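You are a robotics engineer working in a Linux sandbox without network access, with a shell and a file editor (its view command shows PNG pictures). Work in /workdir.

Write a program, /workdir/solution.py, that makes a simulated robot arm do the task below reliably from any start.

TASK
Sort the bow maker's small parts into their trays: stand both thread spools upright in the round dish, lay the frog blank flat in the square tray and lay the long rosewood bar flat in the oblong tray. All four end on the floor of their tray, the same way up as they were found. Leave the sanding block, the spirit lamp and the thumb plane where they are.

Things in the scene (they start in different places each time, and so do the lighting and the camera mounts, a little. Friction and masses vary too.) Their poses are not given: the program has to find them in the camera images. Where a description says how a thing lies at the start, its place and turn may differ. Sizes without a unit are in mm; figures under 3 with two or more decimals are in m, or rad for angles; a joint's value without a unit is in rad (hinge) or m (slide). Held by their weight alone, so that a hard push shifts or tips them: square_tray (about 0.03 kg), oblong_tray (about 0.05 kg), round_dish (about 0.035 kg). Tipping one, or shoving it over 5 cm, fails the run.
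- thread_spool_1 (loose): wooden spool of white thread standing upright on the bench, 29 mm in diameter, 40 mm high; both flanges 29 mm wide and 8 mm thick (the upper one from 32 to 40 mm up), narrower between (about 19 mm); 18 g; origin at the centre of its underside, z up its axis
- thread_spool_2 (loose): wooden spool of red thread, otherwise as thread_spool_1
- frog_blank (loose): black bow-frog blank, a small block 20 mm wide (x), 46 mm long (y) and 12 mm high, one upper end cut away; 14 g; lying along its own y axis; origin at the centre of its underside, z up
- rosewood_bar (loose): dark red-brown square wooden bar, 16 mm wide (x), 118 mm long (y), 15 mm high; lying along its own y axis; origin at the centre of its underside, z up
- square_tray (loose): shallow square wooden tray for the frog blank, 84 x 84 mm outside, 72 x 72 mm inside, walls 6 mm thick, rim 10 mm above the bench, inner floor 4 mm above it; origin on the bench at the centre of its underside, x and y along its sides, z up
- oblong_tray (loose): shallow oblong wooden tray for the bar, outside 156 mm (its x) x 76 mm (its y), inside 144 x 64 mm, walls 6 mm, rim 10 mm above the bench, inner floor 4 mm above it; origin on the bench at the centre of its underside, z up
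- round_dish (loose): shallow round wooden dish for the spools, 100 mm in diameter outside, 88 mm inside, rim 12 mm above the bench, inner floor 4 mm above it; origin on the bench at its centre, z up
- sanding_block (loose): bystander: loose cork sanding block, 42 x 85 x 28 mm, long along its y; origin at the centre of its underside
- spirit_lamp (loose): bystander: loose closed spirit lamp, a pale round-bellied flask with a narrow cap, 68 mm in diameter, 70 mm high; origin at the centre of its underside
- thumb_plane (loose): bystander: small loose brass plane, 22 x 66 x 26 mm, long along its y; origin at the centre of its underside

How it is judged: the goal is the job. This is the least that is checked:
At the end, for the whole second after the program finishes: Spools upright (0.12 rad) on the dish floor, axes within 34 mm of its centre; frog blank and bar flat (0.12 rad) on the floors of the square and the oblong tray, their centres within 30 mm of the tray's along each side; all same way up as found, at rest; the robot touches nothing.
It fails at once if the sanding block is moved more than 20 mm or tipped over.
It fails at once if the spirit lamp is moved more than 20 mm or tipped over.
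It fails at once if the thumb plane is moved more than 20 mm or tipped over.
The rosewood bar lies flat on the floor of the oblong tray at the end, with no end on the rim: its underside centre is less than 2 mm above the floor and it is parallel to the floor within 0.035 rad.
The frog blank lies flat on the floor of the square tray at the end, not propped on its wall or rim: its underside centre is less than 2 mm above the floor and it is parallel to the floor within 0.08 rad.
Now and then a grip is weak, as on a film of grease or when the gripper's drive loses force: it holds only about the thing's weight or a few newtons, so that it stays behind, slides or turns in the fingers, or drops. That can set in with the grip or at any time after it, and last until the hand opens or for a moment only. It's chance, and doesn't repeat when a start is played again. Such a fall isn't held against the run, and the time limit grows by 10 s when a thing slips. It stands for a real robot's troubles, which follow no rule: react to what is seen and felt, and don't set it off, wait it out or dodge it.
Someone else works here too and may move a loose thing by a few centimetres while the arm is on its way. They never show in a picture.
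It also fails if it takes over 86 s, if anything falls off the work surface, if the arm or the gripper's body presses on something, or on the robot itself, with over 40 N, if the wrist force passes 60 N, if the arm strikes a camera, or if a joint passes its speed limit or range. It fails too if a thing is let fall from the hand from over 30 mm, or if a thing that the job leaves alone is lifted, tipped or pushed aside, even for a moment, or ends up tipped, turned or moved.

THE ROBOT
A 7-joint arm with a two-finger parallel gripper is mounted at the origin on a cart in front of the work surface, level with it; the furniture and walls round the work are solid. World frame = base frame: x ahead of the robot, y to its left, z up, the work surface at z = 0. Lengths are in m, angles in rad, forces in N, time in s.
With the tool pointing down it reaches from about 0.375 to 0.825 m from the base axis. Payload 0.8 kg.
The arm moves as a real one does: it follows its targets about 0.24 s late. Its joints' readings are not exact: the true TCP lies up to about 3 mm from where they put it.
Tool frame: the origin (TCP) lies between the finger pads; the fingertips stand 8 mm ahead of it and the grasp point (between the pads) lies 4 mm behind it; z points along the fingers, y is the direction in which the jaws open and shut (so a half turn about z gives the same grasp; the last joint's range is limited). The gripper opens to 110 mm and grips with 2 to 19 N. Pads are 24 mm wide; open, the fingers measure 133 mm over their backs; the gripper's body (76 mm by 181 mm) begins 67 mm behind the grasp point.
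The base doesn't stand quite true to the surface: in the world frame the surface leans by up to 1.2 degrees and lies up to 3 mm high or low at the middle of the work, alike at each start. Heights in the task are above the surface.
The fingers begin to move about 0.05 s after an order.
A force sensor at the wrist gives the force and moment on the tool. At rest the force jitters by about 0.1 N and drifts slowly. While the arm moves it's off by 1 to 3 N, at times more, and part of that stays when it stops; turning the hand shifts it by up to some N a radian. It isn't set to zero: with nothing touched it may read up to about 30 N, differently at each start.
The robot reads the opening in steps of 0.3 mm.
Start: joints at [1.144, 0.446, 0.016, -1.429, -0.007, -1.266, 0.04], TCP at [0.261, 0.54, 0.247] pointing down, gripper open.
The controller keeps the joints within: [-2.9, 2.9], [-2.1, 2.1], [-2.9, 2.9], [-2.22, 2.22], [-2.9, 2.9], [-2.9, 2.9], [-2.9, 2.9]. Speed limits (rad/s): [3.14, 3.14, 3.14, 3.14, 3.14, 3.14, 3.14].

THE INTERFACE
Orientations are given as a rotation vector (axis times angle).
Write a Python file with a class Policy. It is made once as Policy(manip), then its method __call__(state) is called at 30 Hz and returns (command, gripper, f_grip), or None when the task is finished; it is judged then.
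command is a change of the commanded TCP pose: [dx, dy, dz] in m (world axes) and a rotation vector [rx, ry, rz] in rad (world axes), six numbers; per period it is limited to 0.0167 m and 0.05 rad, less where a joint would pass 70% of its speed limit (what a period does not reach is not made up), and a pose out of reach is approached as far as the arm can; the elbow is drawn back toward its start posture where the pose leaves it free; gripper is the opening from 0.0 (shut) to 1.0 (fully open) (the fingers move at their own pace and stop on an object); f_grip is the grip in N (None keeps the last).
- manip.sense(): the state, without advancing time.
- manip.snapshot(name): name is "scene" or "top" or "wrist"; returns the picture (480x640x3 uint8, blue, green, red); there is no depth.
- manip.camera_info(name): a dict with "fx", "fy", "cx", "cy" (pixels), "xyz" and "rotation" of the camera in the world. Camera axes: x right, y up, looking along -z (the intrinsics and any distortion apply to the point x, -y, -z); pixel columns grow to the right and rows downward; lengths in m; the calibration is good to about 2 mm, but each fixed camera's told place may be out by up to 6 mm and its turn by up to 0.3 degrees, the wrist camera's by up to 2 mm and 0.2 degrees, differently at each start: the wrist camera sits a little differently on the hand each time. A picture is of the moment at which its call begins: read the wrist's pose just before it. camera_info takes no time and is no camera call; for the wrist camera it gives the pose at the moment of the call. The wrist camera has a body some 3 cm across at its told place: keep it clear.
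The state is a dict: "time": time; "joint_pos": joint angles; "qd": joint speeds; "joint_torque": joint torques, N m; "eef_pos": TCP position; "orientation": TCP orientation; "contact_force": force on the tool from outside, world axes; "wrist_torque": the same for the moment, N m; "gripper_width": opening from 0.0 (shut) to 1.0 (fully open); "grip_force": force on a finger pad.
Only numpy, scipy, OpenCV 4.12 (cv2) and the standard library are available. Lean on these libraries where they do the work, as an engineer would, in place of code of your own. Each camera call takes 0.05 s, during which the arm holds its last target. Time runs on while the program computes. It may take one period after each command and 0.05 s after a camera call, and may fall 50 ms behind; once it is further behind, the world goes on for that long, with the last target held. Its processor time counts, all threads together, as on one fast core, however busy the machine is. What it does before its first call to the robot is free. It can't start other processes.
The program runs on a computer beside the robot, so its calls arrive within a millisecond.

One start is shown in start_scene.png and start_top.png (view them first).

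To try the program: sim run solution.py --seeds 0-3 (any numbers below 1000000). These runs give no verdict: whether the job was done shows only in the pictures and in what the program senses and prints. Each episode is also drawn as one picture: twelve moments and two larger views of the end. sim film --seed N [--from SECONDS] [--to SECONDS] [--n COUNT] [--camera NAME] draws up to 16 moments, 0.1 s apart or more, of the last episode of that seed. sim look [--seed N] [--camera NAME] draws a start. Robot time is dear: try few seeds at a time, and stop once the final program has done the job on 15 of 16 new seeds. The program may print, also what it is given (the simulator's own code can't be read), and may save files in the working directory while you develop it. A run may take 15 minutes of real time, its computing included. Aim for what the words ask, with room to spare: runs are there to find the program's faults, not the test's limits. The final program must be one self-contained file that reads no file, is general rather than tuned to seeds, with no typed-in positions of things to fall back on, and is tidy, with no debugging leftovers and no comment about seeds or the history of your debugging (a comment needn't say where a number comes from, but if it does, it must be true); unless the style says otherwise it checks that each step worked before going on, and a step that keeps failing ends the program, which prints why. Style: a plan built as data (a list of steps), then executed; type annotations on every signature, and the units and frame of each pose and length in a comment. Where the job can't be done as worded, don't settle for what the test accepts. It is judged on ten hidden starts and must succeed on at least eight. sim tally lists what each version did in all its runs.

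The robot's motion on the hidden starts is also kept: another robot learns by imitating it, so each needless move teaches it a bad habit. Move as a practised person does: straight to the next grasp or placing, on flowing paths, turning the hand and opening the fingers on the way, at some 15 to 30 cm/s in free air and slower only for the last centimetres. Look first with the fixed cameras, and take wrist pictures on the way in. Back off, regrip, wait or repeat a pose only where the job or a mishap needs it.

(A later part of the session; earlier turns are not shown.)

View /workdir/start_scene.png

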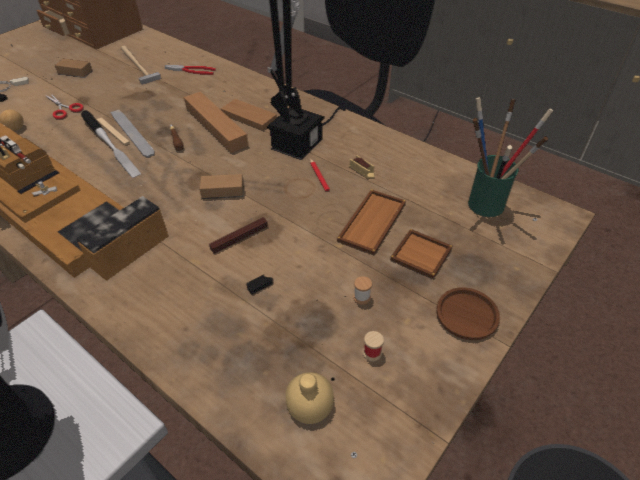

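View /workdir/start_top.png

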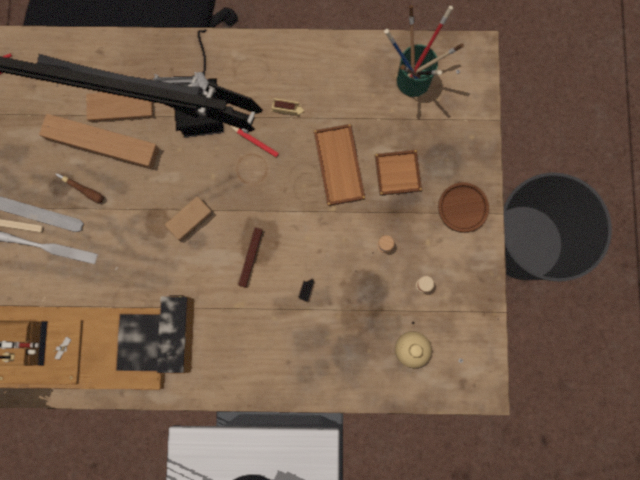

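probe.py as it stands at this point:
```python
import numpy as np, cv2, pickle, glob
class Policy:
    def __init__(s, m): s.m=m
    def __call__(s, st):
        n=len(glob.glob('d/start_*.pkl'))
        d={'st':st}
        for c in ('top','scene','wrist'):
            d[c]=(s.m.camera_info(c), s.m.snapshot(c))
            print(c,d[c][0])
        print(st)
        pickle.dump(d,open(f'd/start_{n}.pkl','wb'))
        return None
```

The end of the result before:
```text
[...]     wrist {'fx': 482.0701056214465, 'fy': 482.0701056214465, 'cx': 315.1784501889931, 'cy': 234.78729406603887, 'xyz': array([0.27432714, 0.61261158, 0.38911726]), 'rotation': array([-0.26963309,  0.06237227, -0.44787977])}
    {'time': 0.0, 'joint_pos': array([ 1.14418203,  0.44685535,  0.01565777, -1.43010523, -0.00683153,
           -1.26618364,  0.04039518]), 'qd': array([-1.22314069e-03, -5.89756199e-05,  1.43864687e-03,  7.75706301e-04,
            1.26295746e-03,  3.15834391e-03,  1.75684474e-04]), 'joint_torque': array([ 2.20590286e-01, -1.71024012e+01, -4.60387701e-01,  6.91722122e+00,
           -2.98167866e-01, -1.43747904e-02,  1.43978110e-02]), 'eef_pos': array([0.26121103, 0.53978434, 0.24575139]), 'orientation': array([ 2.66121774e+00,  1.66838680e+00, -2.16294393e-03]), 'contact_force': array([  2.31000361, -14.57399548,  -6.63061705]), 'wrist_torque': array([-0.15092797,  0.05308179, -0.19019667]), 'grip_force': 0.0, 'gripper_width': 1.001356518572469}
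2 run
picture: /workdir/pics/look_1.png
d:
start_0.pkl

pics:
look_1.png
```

```bash
cd /workdir; rm d/*; sed -i "s/n=len(glob.*/n='%.3f'%st['contact_force'][0]/; /print/d" probe.py; sim run probe.py --seeds 0-11 | tail -5; ls d pics; cat > mont.py <<'E'
import pickle,glob,cv2,numpy as np
fs=sorted(glob.glob('d/start_*.pkl'))
D=[pickle.load(open(f,'rb')) for f in fs]
for c in ('top','scene'):
  for k in range(0,len(D),6):
    ims=[d[c][1] for d in D[k:k+6]]
    cv2.imwrite(f'm_{c}{k//6}.png',np.vstack([np.hstack(ims[:3]),np.hstack(ims[3:6])]))
cv2.imwrite('w.png',D[0]['wrist'][1])
E
python3 mont.py
```

View /workdir/m_top0.png

View /workdir/m_top1.png

View /workdir/m_scene0.png

View /workdir/w.png

```text
seed 10: ran (1.45 s)
  peaks (forces smoothed over 0.04 s; joint_speed as a share of its limit): {'wrist_N': 0.02, 'joint_speed': 0.0}
seed 11: ran (1.45 s)
  peaks (forces smoothed over 0.04 s; joint_speed as a share of its limit): {'wrist_N': 0.02, 'joint_speed': 0.0}
12 run
d:
start_-0.295.pkl
start_-0.593.pkl
start_-11.975.pkl
start_-17.958.pkl
start_-7.994.pkl
start_-8.049.pkl
start_2.310.pkl
start_3.549.pkl
start_4.282.pkl
start_5.116.pkl
start_7.228.pkl
start_7.943.pkl

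pics:
look_1.png
```

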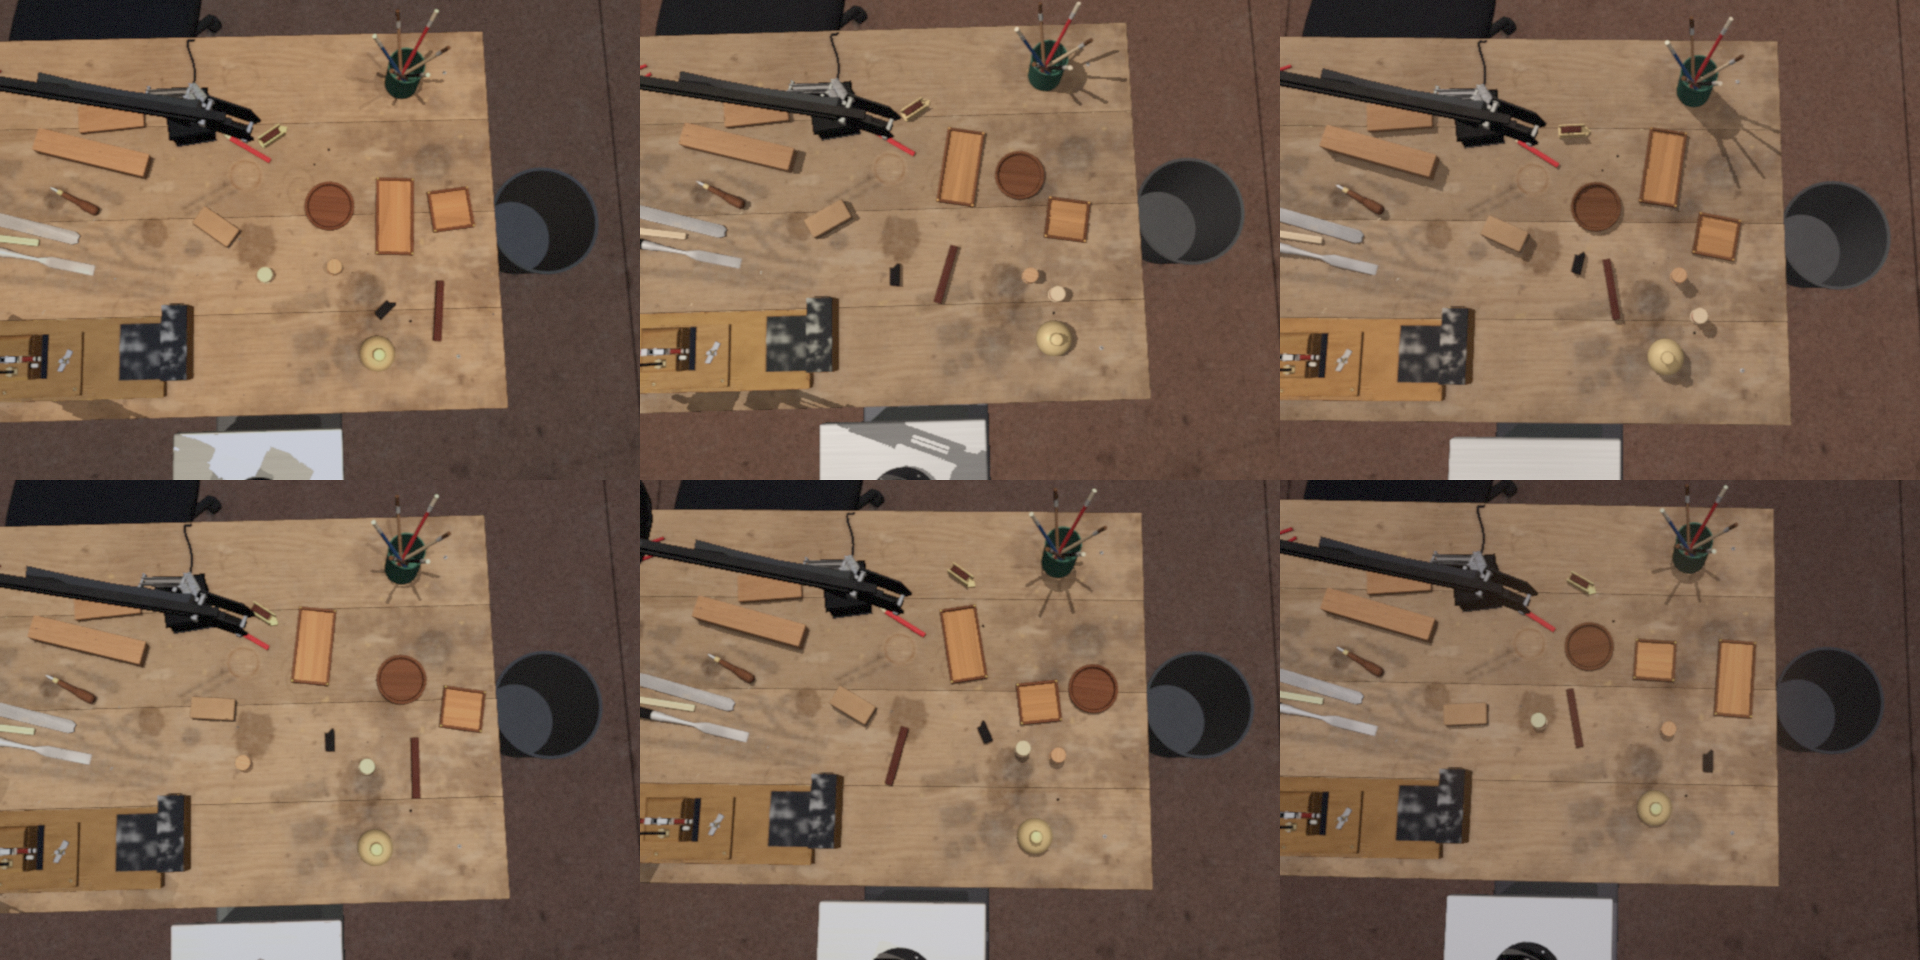

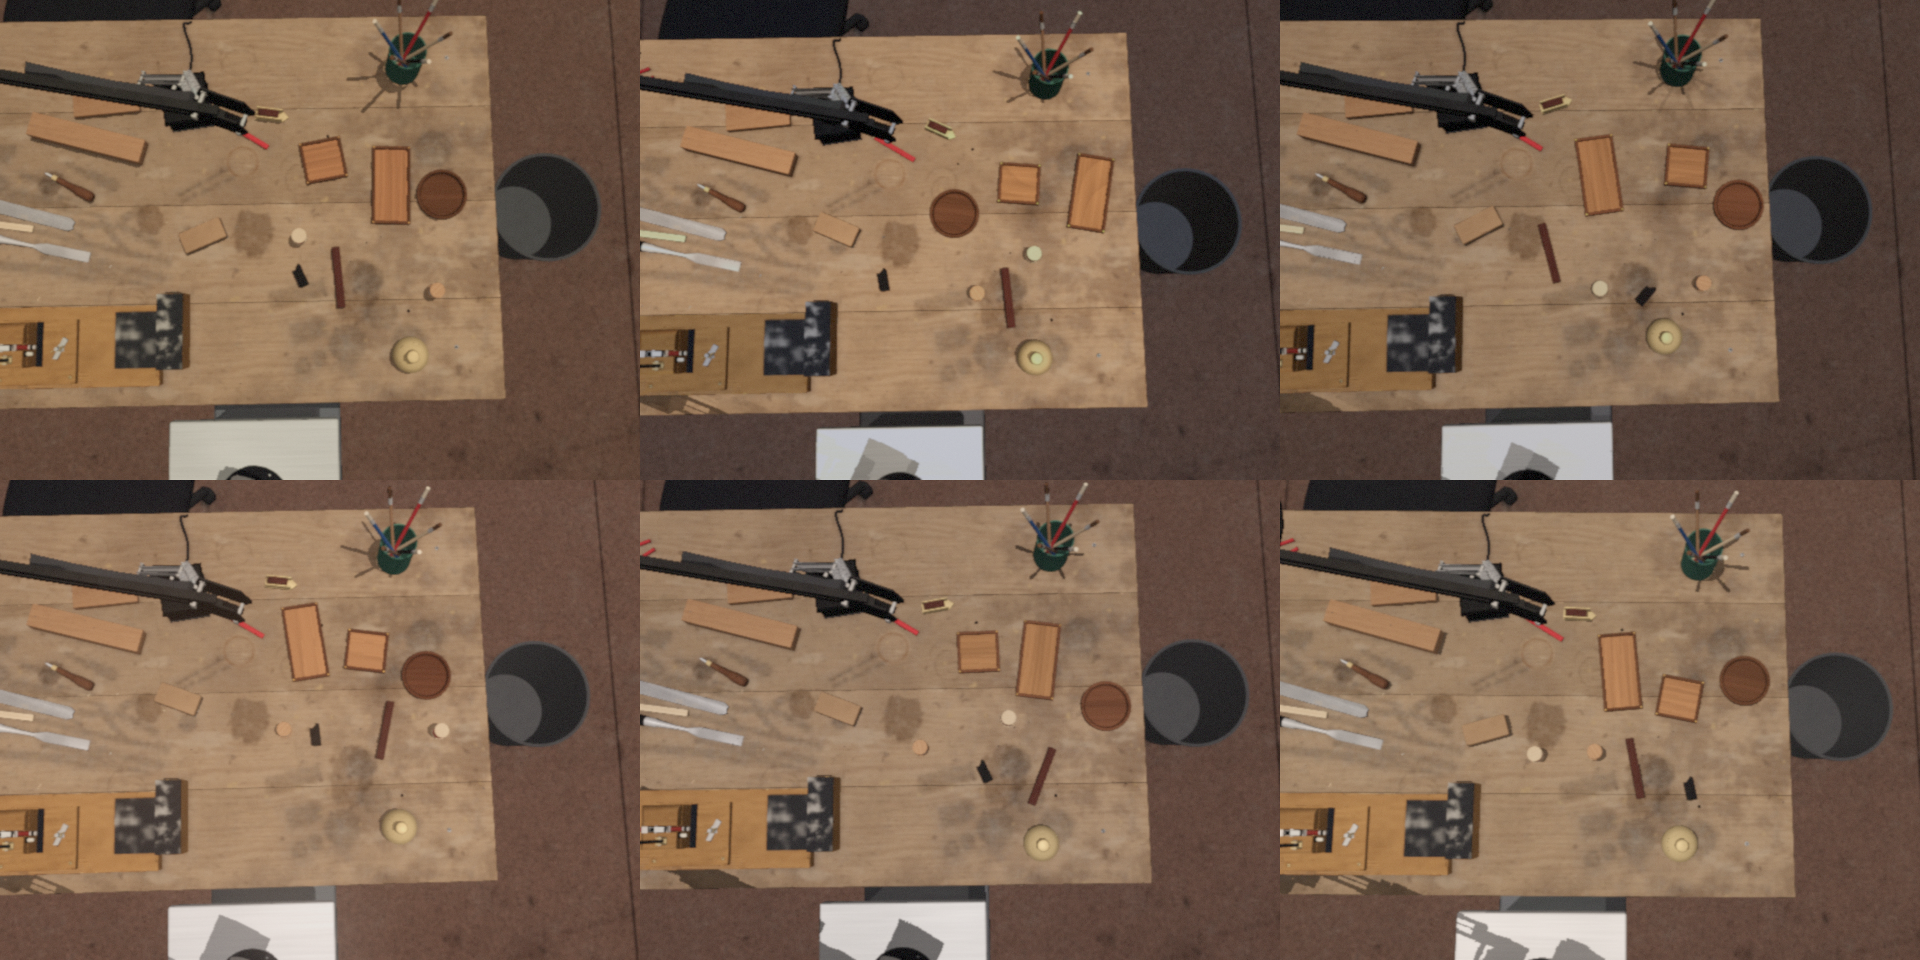

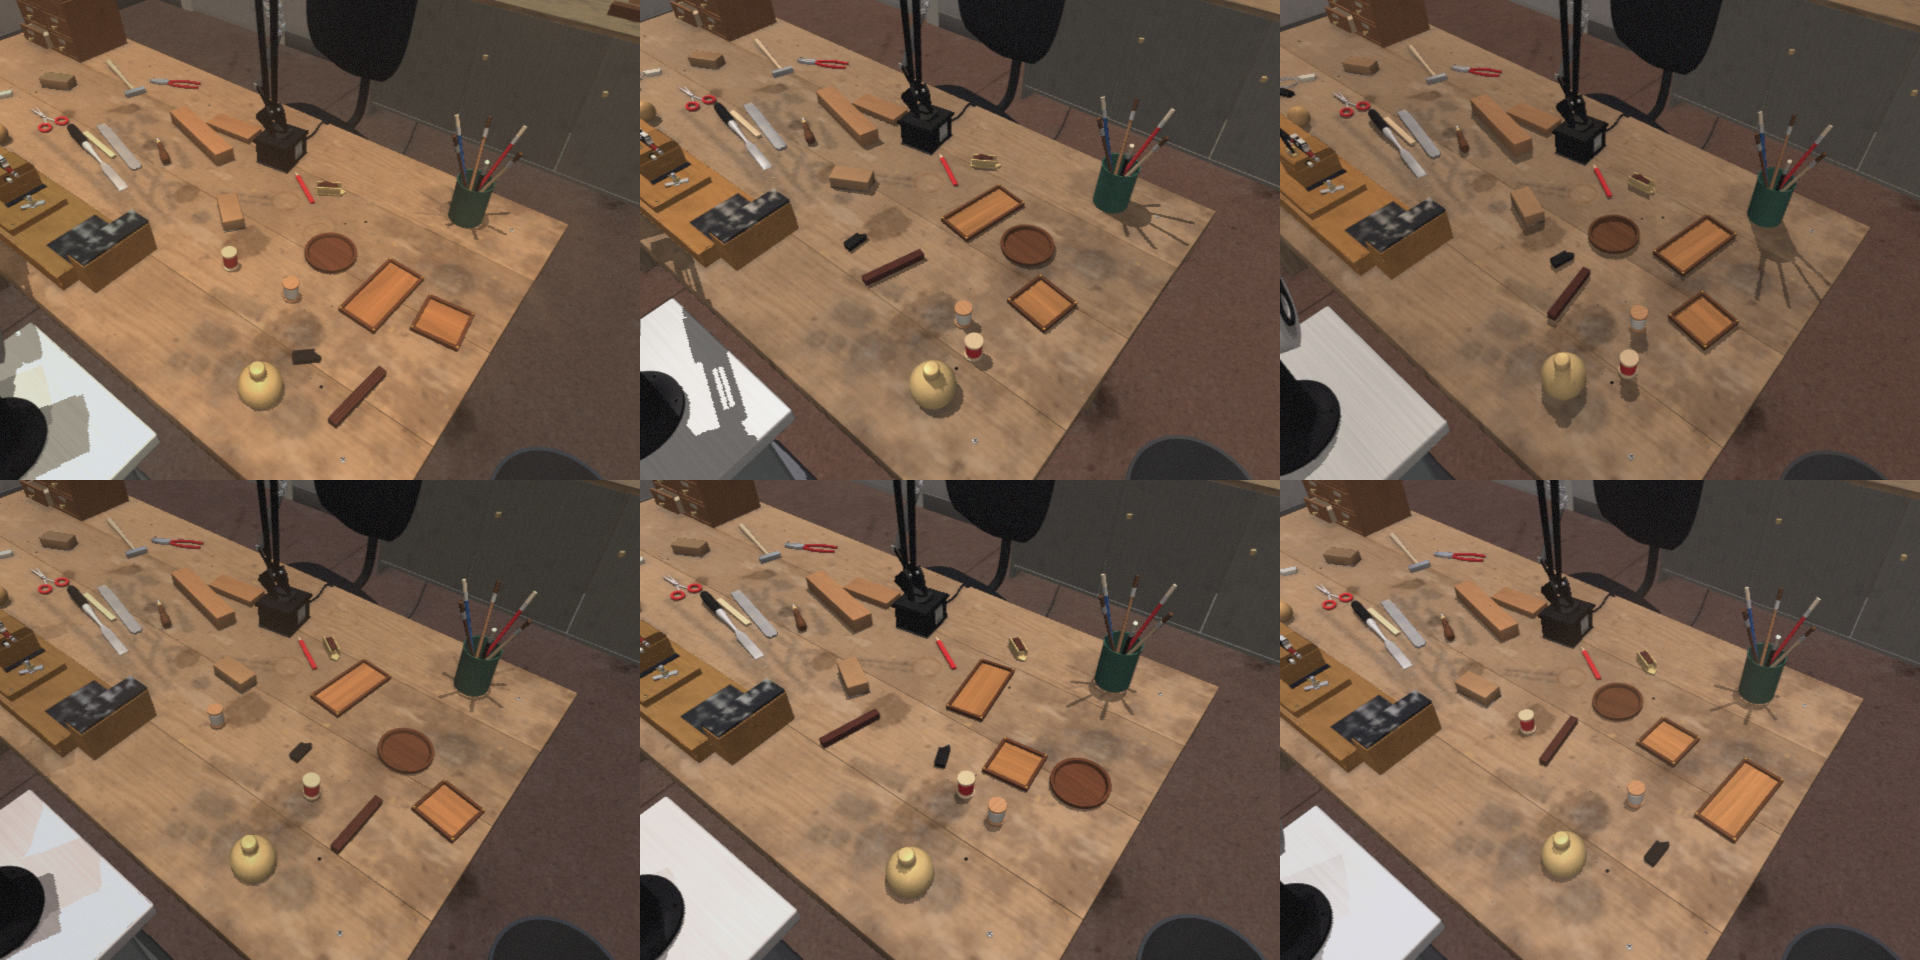

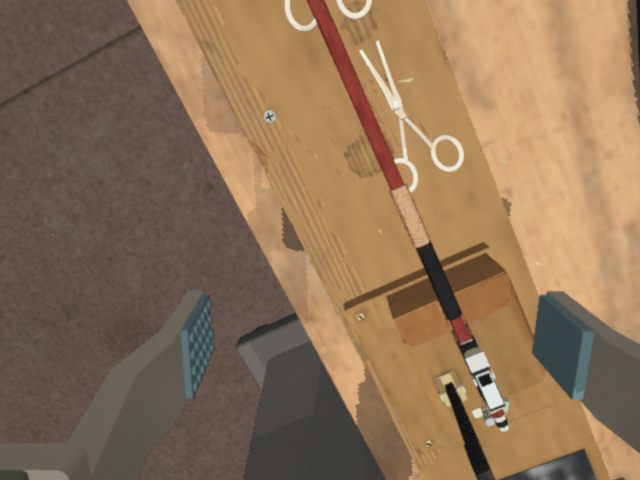

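```bash
cd /workdir; cat > rect.py <<'E'
import pickle,glob,cv2,numpy as np
from scipy.spatial.transform import Rotation as R
fs=sorted(glob.glob('d/start_*.pkl'))
D=[pickle.load(open(f,'rb')) for f in fs]
def proj(ci,P):
    q=(P-ci['xyz'])@R.from_rotvec(ci['rotation']).as_matrix()
    return np.stack([ci['cx']+ci['fx']*q[...,0]/-q[...,2],ci['cy']+ci['fy']*q[...,1]/q[...,2]],-1)
def ortho(ci,im,z,x0=.2,x1=.9,y0=-.5,y1=.3,res=.001):
    X,Y=np.meshgrid(np.arange(x1,x0,-res),np.arange(y1,y0,-res),indexing='ij')
    uv=proj(ci,np.stack([X,Y,X*0+z],-1)).astype(np.float32)
    return cv2.remap(im,uv[...,0],uv[...,1],cv2.INTER_CUBIC)
if __name__=='__main__':
  rows=[]
  for d in (D[0],D[6]):
    r=[]
    for c in('top','scene'):
        o=ortho(*d[c],0)
        for x in np.arange(.3,.9,.1): cv2.putText(o,'%.1f'%x,(0,int((.9-x)*1000)),0,.5,(255,255,255))
        for y in np.arange(-.4,.3,.1): cv2.putText(o,'|%.1f'%y,(int((.3-y)*1000),690),0,.5,(255,255,255))
        r.append(o)
    rows.append(np.hstack(r))
  cv2.imwrite('o.png',np.vstack(rows))
  d=D[0];st=d['st'];ci=d['wrist'][0]
  Rt=R.from_rotvec(st['orientation'])
  print(Rt.as_matrix(),Rt.inv().apply(ci['xyz']-st['eef_pos']),(Rt.inv()*R.from_rotvec(ci['rotation'])).as_matrix())
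E
python3 rect.py
```

View /workdir/o.png

```text
[[ 4.35742813e-01  9.00070851e-01 -8.15405579e-04]
 [ 9.00070019e-01 -4.35743533e-01 -1.23904118e-03]
 [-1.47053256e-03 -1.94018824e-04 -9.99998900e-01]] [ 0.07104714 -0.01995972 -0.14345408] [[ 6.01069068e-05  9.62977914e-01  2.69580291e-01]
 [ 9.99999942e-01 -1.48646411e-04  3.08020690e-04]
 [ 3.36689264e-04  2.69580257e-01 -9.62977867e-01]]
```

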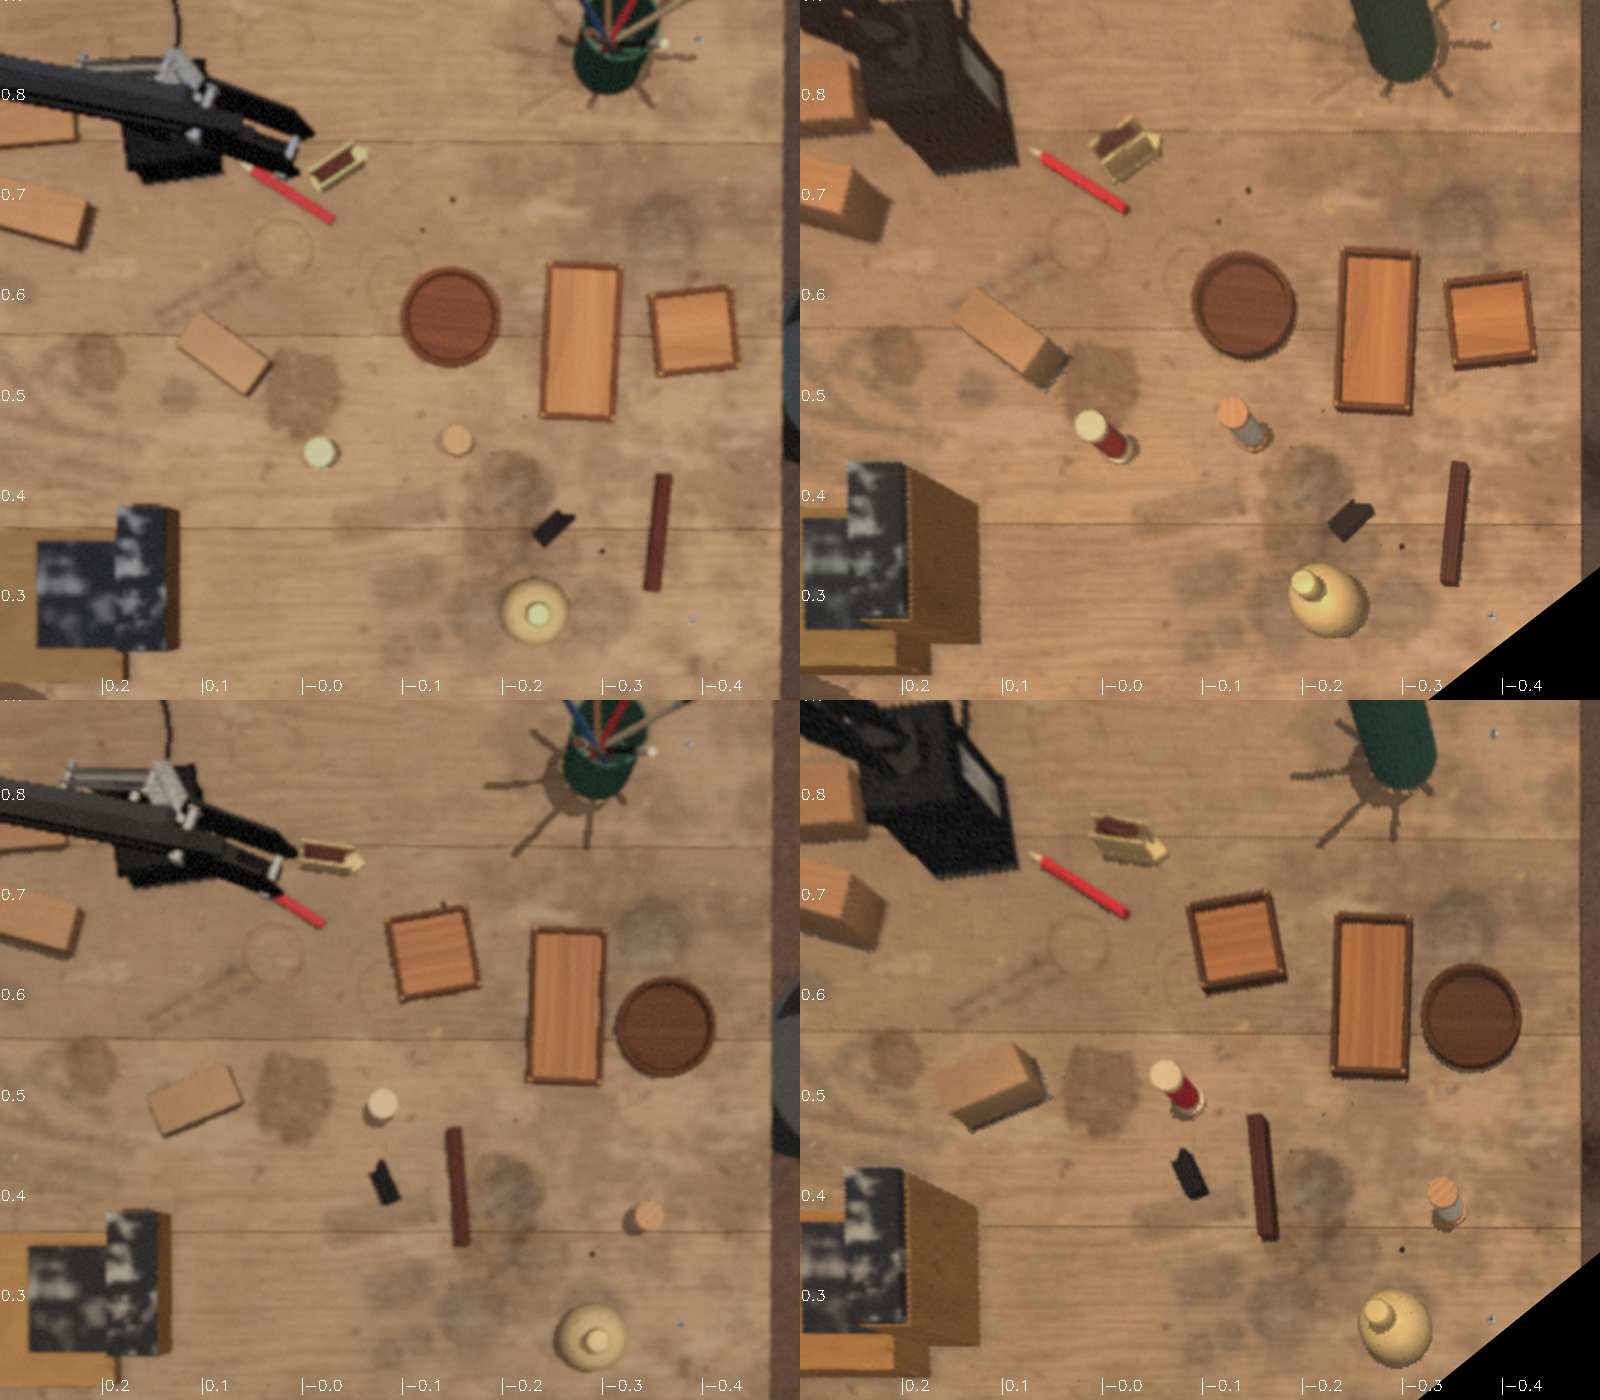

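```bash
cd /workdir; cat > t.py <<'E'
from rect import *
def ray(ci,u,v):
    return R.from_rotvec(ci['rotation']).apply([(u-ci['cx'])/ci['fx'],-(v-ci['cy'])/ci['fy'],-1])
d=D[0];t=d['top'][0];s=d['scene'][0]
n=np.cross(ray(s,270,100),ray(s,268,0))
for uv in[(253,128),(195,95)]:
  r=ray(t,*uv);k=n@(s['xyz']-t['xyz'])/(n@r);print(t['xyz']+k*r)
for a,b in [((436,12),(524,127)),((375,36),(458,116)),((448,48),(521,156)),((433,73),(487,163)),((168,307),(143,214))]:
  r1,r2=ray(t,*a),ray(s,*b);k=np.linalg.lstsq(np.c_[r1,-r2],s['xyz']-t['xyz'],rcond=None)[0];print(t['xyz']+k[0]*r1,s['xyz']+k[1]*r2)
E
python3 t.py
cat > probe2.py <<'E'
import numpy as np, cv2, pickle
from scipy.spatial.transform import Rotation as R
def down(y): return R.from_euler('z',y)*R.from_euler('x',np.pi)
class Policy:
    def __init__(s, m): s.m=m; s.g=None; s.log=[]; s.pics=[]; s.grip=1.
    def snap(s,c):
        st=s.m.sense(); s.pics.append((c,st,s.m.camera_info(c),s.m.snapshot(c)))
    def go(s,p,yaw,T):
        p0,y0=s.p.copy(),s.yaw;n=int(T*30)
        for i in range(1,n+1):
            u=i/n;u=u*u*(3-2*u)
            yield p0+(np.array(p)-p0)*u,y0+(yaw-y0)*u
    def hold(s,T):
        for i in range(int(T*30)): yield s.p,s.yaw
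    def run(s):
        s.snap('top');s.snap('scene')
        yield from s.go([.42,.1,.22],.2,2.5)
        s.grip=.45
        for p,y in [([.43,0,.13],0),([.43,-.15,.13],0),([.42,-.32,.13],-.3),([.58,-.34,.13],0),([.6,-.22,.13],0),([.58,-.12,.13],0)]:
            yield from s.go(p,y,1); s.snap('wrist'); yield from s.hold(.7); s.snap('wrist')
        s.snap('top');s.snap('scene')
        for g in (0,.15,.27,.7,1):
            s.grip=g; yield from s.hold(.8); s.snap('wrist')
    def __call__(s, st):
        if s.g is None:
            s.g=s.run(); s.p=st['eef_pos'].copy(); s.R=R.from_rotvec(st['orientation']); x=s.R.as_matrix()[:,0]; s.yaw=np.arctan2(x[1],x[0]); s.n='%.3f'%st['contact_force'][0]
        try: p,y=next(s.g)
        except StopIteration:
            pickle.dump((s.log,s.pics),open(f'd/fly_{s.n}.pkl','wb')); return None
        Rn=down(y); c=np.r_[p-s.p,(Rn*s.R.inv()).as_rotvec()]; s.p,s.yaw,s.R=p,y,Rn
        s.log.append((st,p,y,s.grip))
        return c,s.grip,10
E
sim run probe2.py --seeds 0-2; ls d pics
```

```text
[ 0.54631225 -0.05950887  0.60150983]
[0.64792795 0.03547116 0.44862153]
[ 0.88384151 -0.34872052  0.21626435] [ 0.88374654 -0.34850467  0.21617384]
[ 0.84109452 -0.23812655  0.21600545] [ 0.84212546 -0.2399604   0.21667287]
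[ 0.82447955 -0.37026529  0.19535334] [ 0.82526228 -0.3720105   0.19607183]
[ 0.77752427 -0.34056256  0.19560568] [ 0.77364212 -0.3331677   0.1926491 ]
[0.3837943  0.15372867 0.07369287] [0.39966486 0.14374271 0.0725542 ]
seed 0: ran (19.05 s)
  peaks (forces smoothed over 0.04 s; joint_speed as a share of its limit): {'wrist_N': 8.85, 'joint_speed': 0.19}
seed 1: ran (19.05 s)
  peaks (forces smoothed over 0.04 s; joint_speed as a share of its limit): {'wrist_N': 8.96, 'joint_speed': 0.19}
seed 2: ran (19.05 s)
  peaks (forces smoothed over 0.04 s; joint_speed as a share of its limit): {'wrist_N': 8.48, 'joint_speed': 0.19}; upsets: ['thread_spool_1 was moved 19 mm at 5.2 s']
seed 0 drawn, picture: /workdir/pics/film_17_0.png
seed 1 drawn, picture: /workdir/pics/film_17_1.png
seed 2 drawn, picture: /workdir/pics/film_17_2.png
3 run
d:
fly_-0.593.pkl
fly_2.310.pkl
fly_7.943.pkl
start_-0.295.pkl
start_-0.593.pkl
start_-11.975.pkl
start_-17.958.pkl
start_-7.994.pkl
start_-8.049.pkl
start_2.310.pkl
start_3.549.pkl
start_4.282.pkl
start_5.116.pkl
start_7.228.pkl
start_7.943.pkl

pics:
film_17_0.png
film_17_1.png
film_17_2.png
look_1.png
```

View /workdir/pics/film_17_0.png

```bash
cd /workdir; cat > t.py <<'E'
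import pickle,cv2,numpy as np
log,pics=pickle.load(open('d/fly_7.943.pkl','rb'))
W=[p for p in pics if p[0]=='wrist']
ims=[w[3] for w in W[1:12:2]]+[p[3] for p in pics if p[0]!='wrist'][2:]+[W[12][3],W[13][3],W[14][3],W[16][3]]
cv2.imwrite('o.png',np.vstack([np.hstack(ims[i:i+3]) for i in range(0,12,3)]))
for s,p,y,g in log[70:135:2]: print('%.3f'%s['time'],p.round(4),s['eef_pos'].round(4),s['contact_force'].round(2),round(s['gripper_width'],3))
for s,p,y,g in log[-122:-80]: print('%.3f'%s['time'],g,round(s['gripper_width'],3),s['grip_force'],s['eef_pos'].round(4))
for w in W[1:12:2]: print(w[1]['joint_pos'].round(2),w[1]['eef_pos'].round(4),w[1]['orientation'])
E
python3 t.py
```

View /workdir/o.png

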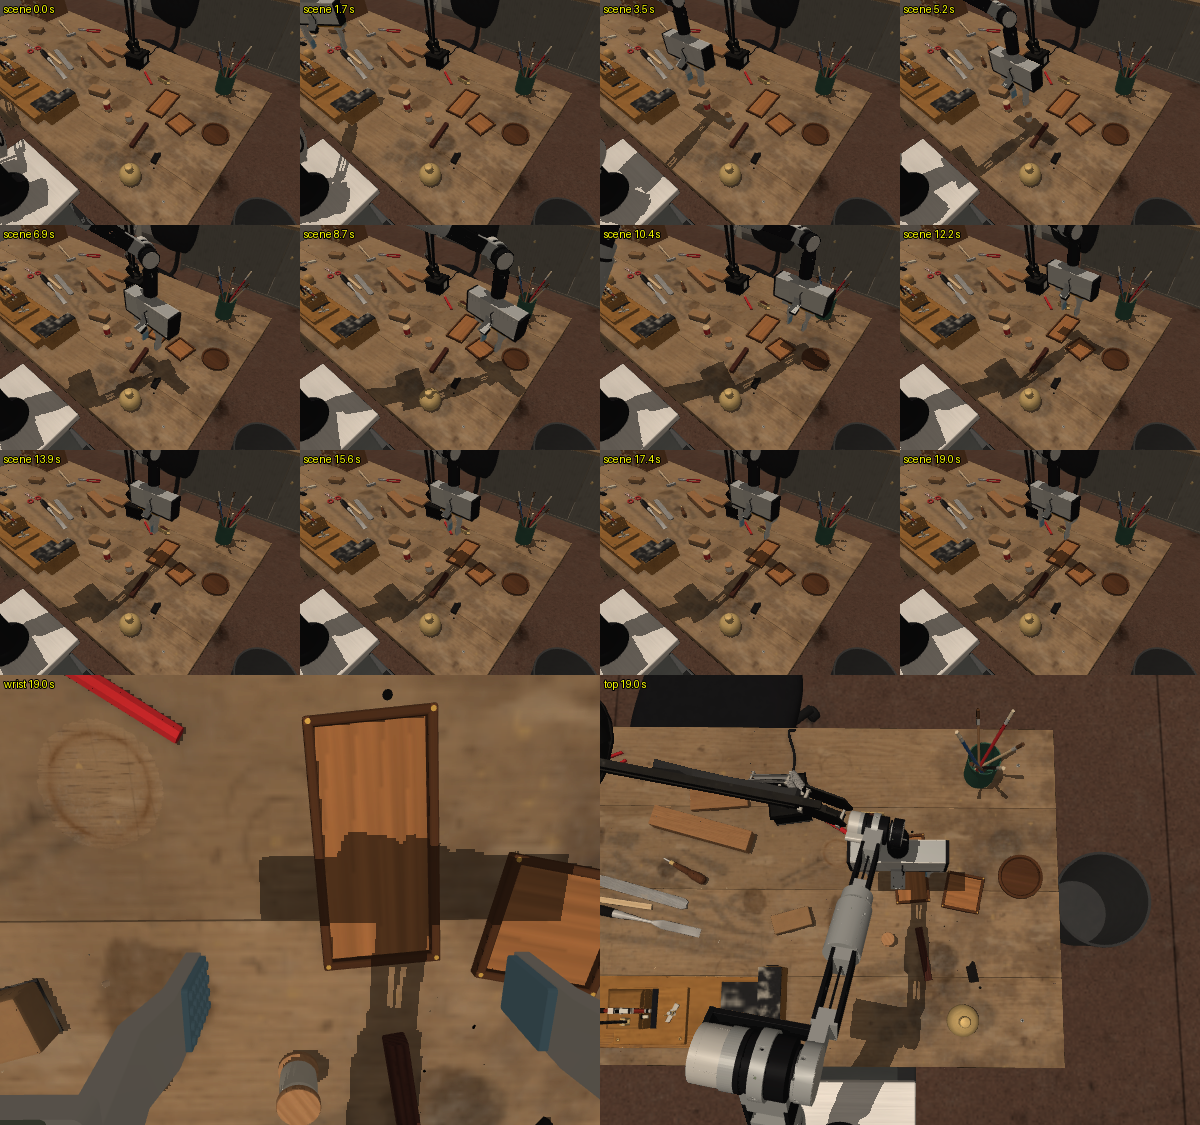

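```text
2.433 [0.4187 0.1036 0.2202] [0.4089 0.1317 0.2247] [  9.08  14.98 -26.35] 1.001
2.500 [0.4197 0.1009 0.2201] [0.4117 0.1231 0.224 ] [  8.33  14.53 -26.29] 1.001
2.567 [0.42 0.1  0.22] [0.4139 0.116  0.2229] [  8.9   14.47 -25.44] 1.001
2.633 [0.4201 0.0987 0.2189] [0.4156 0.1104 0.2218] [  8.8   14.59 -25.96] 1.001
2.700 [0.4205 0.0951 0.2156] [0.417  0.1056 0.2211] [  8.5   15.19 -26.54] 0.971
2.767 [0.421  0.0896 0.2106] [0.4184 0.1017 0.2207] [  9.23  15.55 -26.48] 0.899
2.833 [0.4218 0.0825 0.2042] [0.4202 0.0988 0.2201] [  8.83  15.22 -25.47] 0.819
2.900 [0.4226 0.0741 0.1967] [0.4216 0.0959 0.2181] [  9.2   14.68 -25.21] 0.734
2.967 [0.4235 0.0648 0.1883] [0.4222 0.0919 0.2142] [  9.06  15.51 -25.  ] 0.646
3.033 [0.4245 0.055  0.1795] [0.4226 0.0863 0.2087] [  9.22  14.54 -24.44] 0.56
3.100 [0.4255 0.045  0.1705] [0.4231 0.0796 0.2021] [  9.35  15.89 -25.2 ] 0.483
3.167 [0.4265 0.0352 0.1617] [0.4238 0.0722 0.1946] [  8.29  14.85 -26.33] 0.458
3.233 [0.4274 0.0259 0.1533] [0.4246 0.0644 0.1865] [  9.28  14.29 -26.1 ] 0.452
3.300 [0.4282 0.0175 0.1458] [0.4255 0.056  0.178 ] [  8.82  14.41 -26.2 ] 0.45
3.367 [0.429  0.0104 0.1394] [0.4265 0.0468 0.1696] [  8.57  13.69 -26.01] 0.45
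3.433 [0.4295 0.0049 0.1344] [0.4273 0.0376 0.1614] [  8.48  14.78 -24.98] 0.45
3.500 [0.4299 0.0013 0.1311] [0.4281 0.029  0.1537] [  9.32  15.13 -26.74] 0.45
3.567 [0.43 0.   0.13] [0.4287 0.021  0.1469] [  8.76  13.32 -26.14] 0.45
3.683 [0.43 0.   0.13] [0.4294 0.01   0.1382] [  8.76  14.33 -25.85] 0.45
3.750 [0.43 0.   0.13] [0.4296 0.006  0.1352] [  8.67  14.64 -26.41] 0.45
3.817 [0.43 0.   0.13] [0.4299 0.0032 0.1335] [  9.47  14.42 -25.95] 0.45
3.883 [0.43 0.   0.13] [0.43   0.001  0.1327] [  9.05  14.46 -25.95] 0.45
3.950 [0.43 0.   0.13] [ 0.43   -0.0005  0.1322] [  8.54  14.7  -25.93] 0.45
4.017 [0.43 0.   0.13] [ 0.43   -0.0007  0.1318] [  8.37  15.01 -25.66] 0.45
4.083 [0.43 0.   0.13] [ 4.301e-01 -2.000e-04  1.313e-01] [  8.66  14.73 -25.75] 0.45
4.150 [0.43 0.   0.13] [4.301e-01 1.000e-04 1.309e-01] [  8.7   14.8  -25.77] 0.45
4.217 [0.43 0.   0.13] [4.301e-01 2.000e-04 1.306e-01] [  8.94  14.78 -25.64] 0.45
4.283 [0.43 0.   0.13] [4.300e-01 3.000e-04 1.302e-01] [  8.9   14.77 -25.9 ] 0.45
4.350 [ 0.43   -0.0005  0.13  ] [4.300e-01 3.000e-04 1.299e-01] [  8.79  14.56 -26.11] 0.45
4.467 [ 0.43   -0.0042  0.13  ] [4.299e-01 2.000e-04 1.294e-01] [  8.75  14.85 -26.21] 0.45
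4.533 [ 0.43   -0.0111  0.13  ] [0.4299 0.     0.1294] [  8.83  15.01 -26.11] 0.45
4.600 [ 0.43   -0.0207  0.13  ] [ 0.43   -0.001   0.1297] [  8.95  15.18 -25.87] 0.45
4.667 [ 0.43   -0.0324  0.13  ] [ 0.4301 -0.0039  0.13  ] [  8.7   14.51 -26.29] 0.45
13.283 0.45 0.45 0.0 [ 0.5802 -0.12    0.1307]
13.317 0.45 0.45 0.0 [ 0.5802 -0.12    0.1307]
13.350 0 0.45 0.0 [ 0.5802 -0.1199  0.1307]
13.533 0 0.45 0.0 [ 0.5802 -0.1198  0.1307]
13.567 0 0.444 0.0 [ 0.5802 -0.1197  0.1307]
13.600 0 0.422 0.0 [ 0.5802 -0.1198  0.1307]
13.633 0 0.389 0.0 [ 0.5802 -0.1197  0.1307]
13.667 0 0.35 0.0 [ 0.5802 -0.1197  0.1307]
13.700 0 0.309 0.0 [ 0.5802 -0.1197  0.1308]
13.733 0 0.268 0.0 [ 0.5802 -0.1197  0.1308]
13.767 0 0.226 0.0 [ 0.5802 -0.1197  0.1307]
13.800 0 0.182 0.0 [ 0.5802 -0.1197  0.1307]
13.833 0 0.141 0.0 [ 0.5802 -0.1197  0.1307]
13.867 0 0.097 0.0 [ 0.5802 -0.1197  0.1308]
13.900 0 0.055 0.0 [ 0.5802 -0.1197  0.1308]
13.933 0 0.028 0.0 [ 0.5802 -0.1197  0.1307]
13.967 0 0.014 0.0 [ 0.5802 -0.1197  0.1308]
14.000 0 0.006 0.0 [ 0.5802 -0.1197  0.1308]
14.033 0 0.006 0.0 [ 0.5802 -0.1197  0.1308]
14.067 0 0.006 0.0 [ 0.5802 -0.1197  0.1308]
14.100 0 0.006 0.0 [ 0.5802 -0.1197  0.1307]
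14.133 0 0.006 0.0 [ 0.5802 -0.1197  0.1308]
14.167 0 0.006 0.0 [ 0.5802 -0.1197  0.1308]
14.200 0 0.006 0.0 [ 0.5802 -0.1197  0.1308]
14.233 0 0.006 0.0 [ 0.5801 -0.1197  0.1308]
14.267 0 0.006 0.0 [ 0.5802 -0.1197  0.1308]
14.300 0.15 0.006 0.0 [ 0.5802 -0.1197  0.1308]
14.383 0.15 0.006 0.0 [ 0.5801 -0.1197  0.1308]
14.417 0.15 0.008 0.0 [ 0.5801 -0.1197  0.1308]
14.450 0.15 0.033 0.0 [ 0.5802 -0.1197  0.1308]
14.483 0.15 0.066 0.0 [ 0.5802 -0.1197  0.1308]
14.517 0.15 0.102 0.0 [ 0.5802 -0.1197  0.1308]
14.550 0.15 0.127 0.0 [ 0.5801 -0.1197  0.1308]
14.583 0.15 0.138 0.0 [ 0.5801 -0.1197  0.1308]
14.617 0.15 0.143 0.0 [ 0.5801 -0.1197  0.1308]
14.650 0.15 0.146 0.0 [ 0.5801 -0.1197  0.1308]
14.683 0.15 0.149 0.0 [ 0.5801 -0.1197  0.1308]
14.717 0.15 0.149 0.0 [ 0.5801 -0.1197  0.1308]
14.750 0.15 0.149 0.0 [ 0.5801 -0.1197  0.1308]
14.783 0.15 0.149 0.0 [ 0.5801 -0.1197  0.1308]
14.817 0.15 0.149 0.0 [ 0.5801 -0.1197  0.1308]
14.850 0.15 0.149 0.0 [ 0.5801 -0.1197  0.1308]
[ 0.33  0.31 -0.33 -1.98  0.13 -0.87 -0.07] [4.300e-01 3.000e-04 1.299e-01] [ 3.14111936e+00  2.27016363e-04 -5.10384496e-04]
[-0.06  0.35 -0.28 -1.92  0.12 -0.88 -0.4 ] [ 0.4304 -0.1495  0.1296] [-3.14141396e+00 -2.06464787e-03  2.02741080e-03]
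[-0.43  0.47 -0.23 -1.74  0.13 -0.95 -0.42] [ 0.4207 -0.3196  0.1295] [-3.10601515e+00  4.68194434e-01  1.57443182e-03]
[-0.49  0.69 -0.02 -1.33  0.01 -1.12 -0.51] [ 0.5801 -0.3397  0.1309] [3.14136277e+00 1.59350627e-03 2.53951272e-03]
[-0.32  0.62  0.   -1.45 -0.   -1.07 -0.32] [ 0.6002 -0.2197  0.1307] [3.14141115e+00 2.80860073e-04 2.39900006e-03]
[-0.17  0.54  0.   -1.59 -0.   -1.01 -0.17] [ 0.5802 -0.1199  0.1307] [ 3.14142552e+00 -4.22911680e-04  2.41781044e-03]
```

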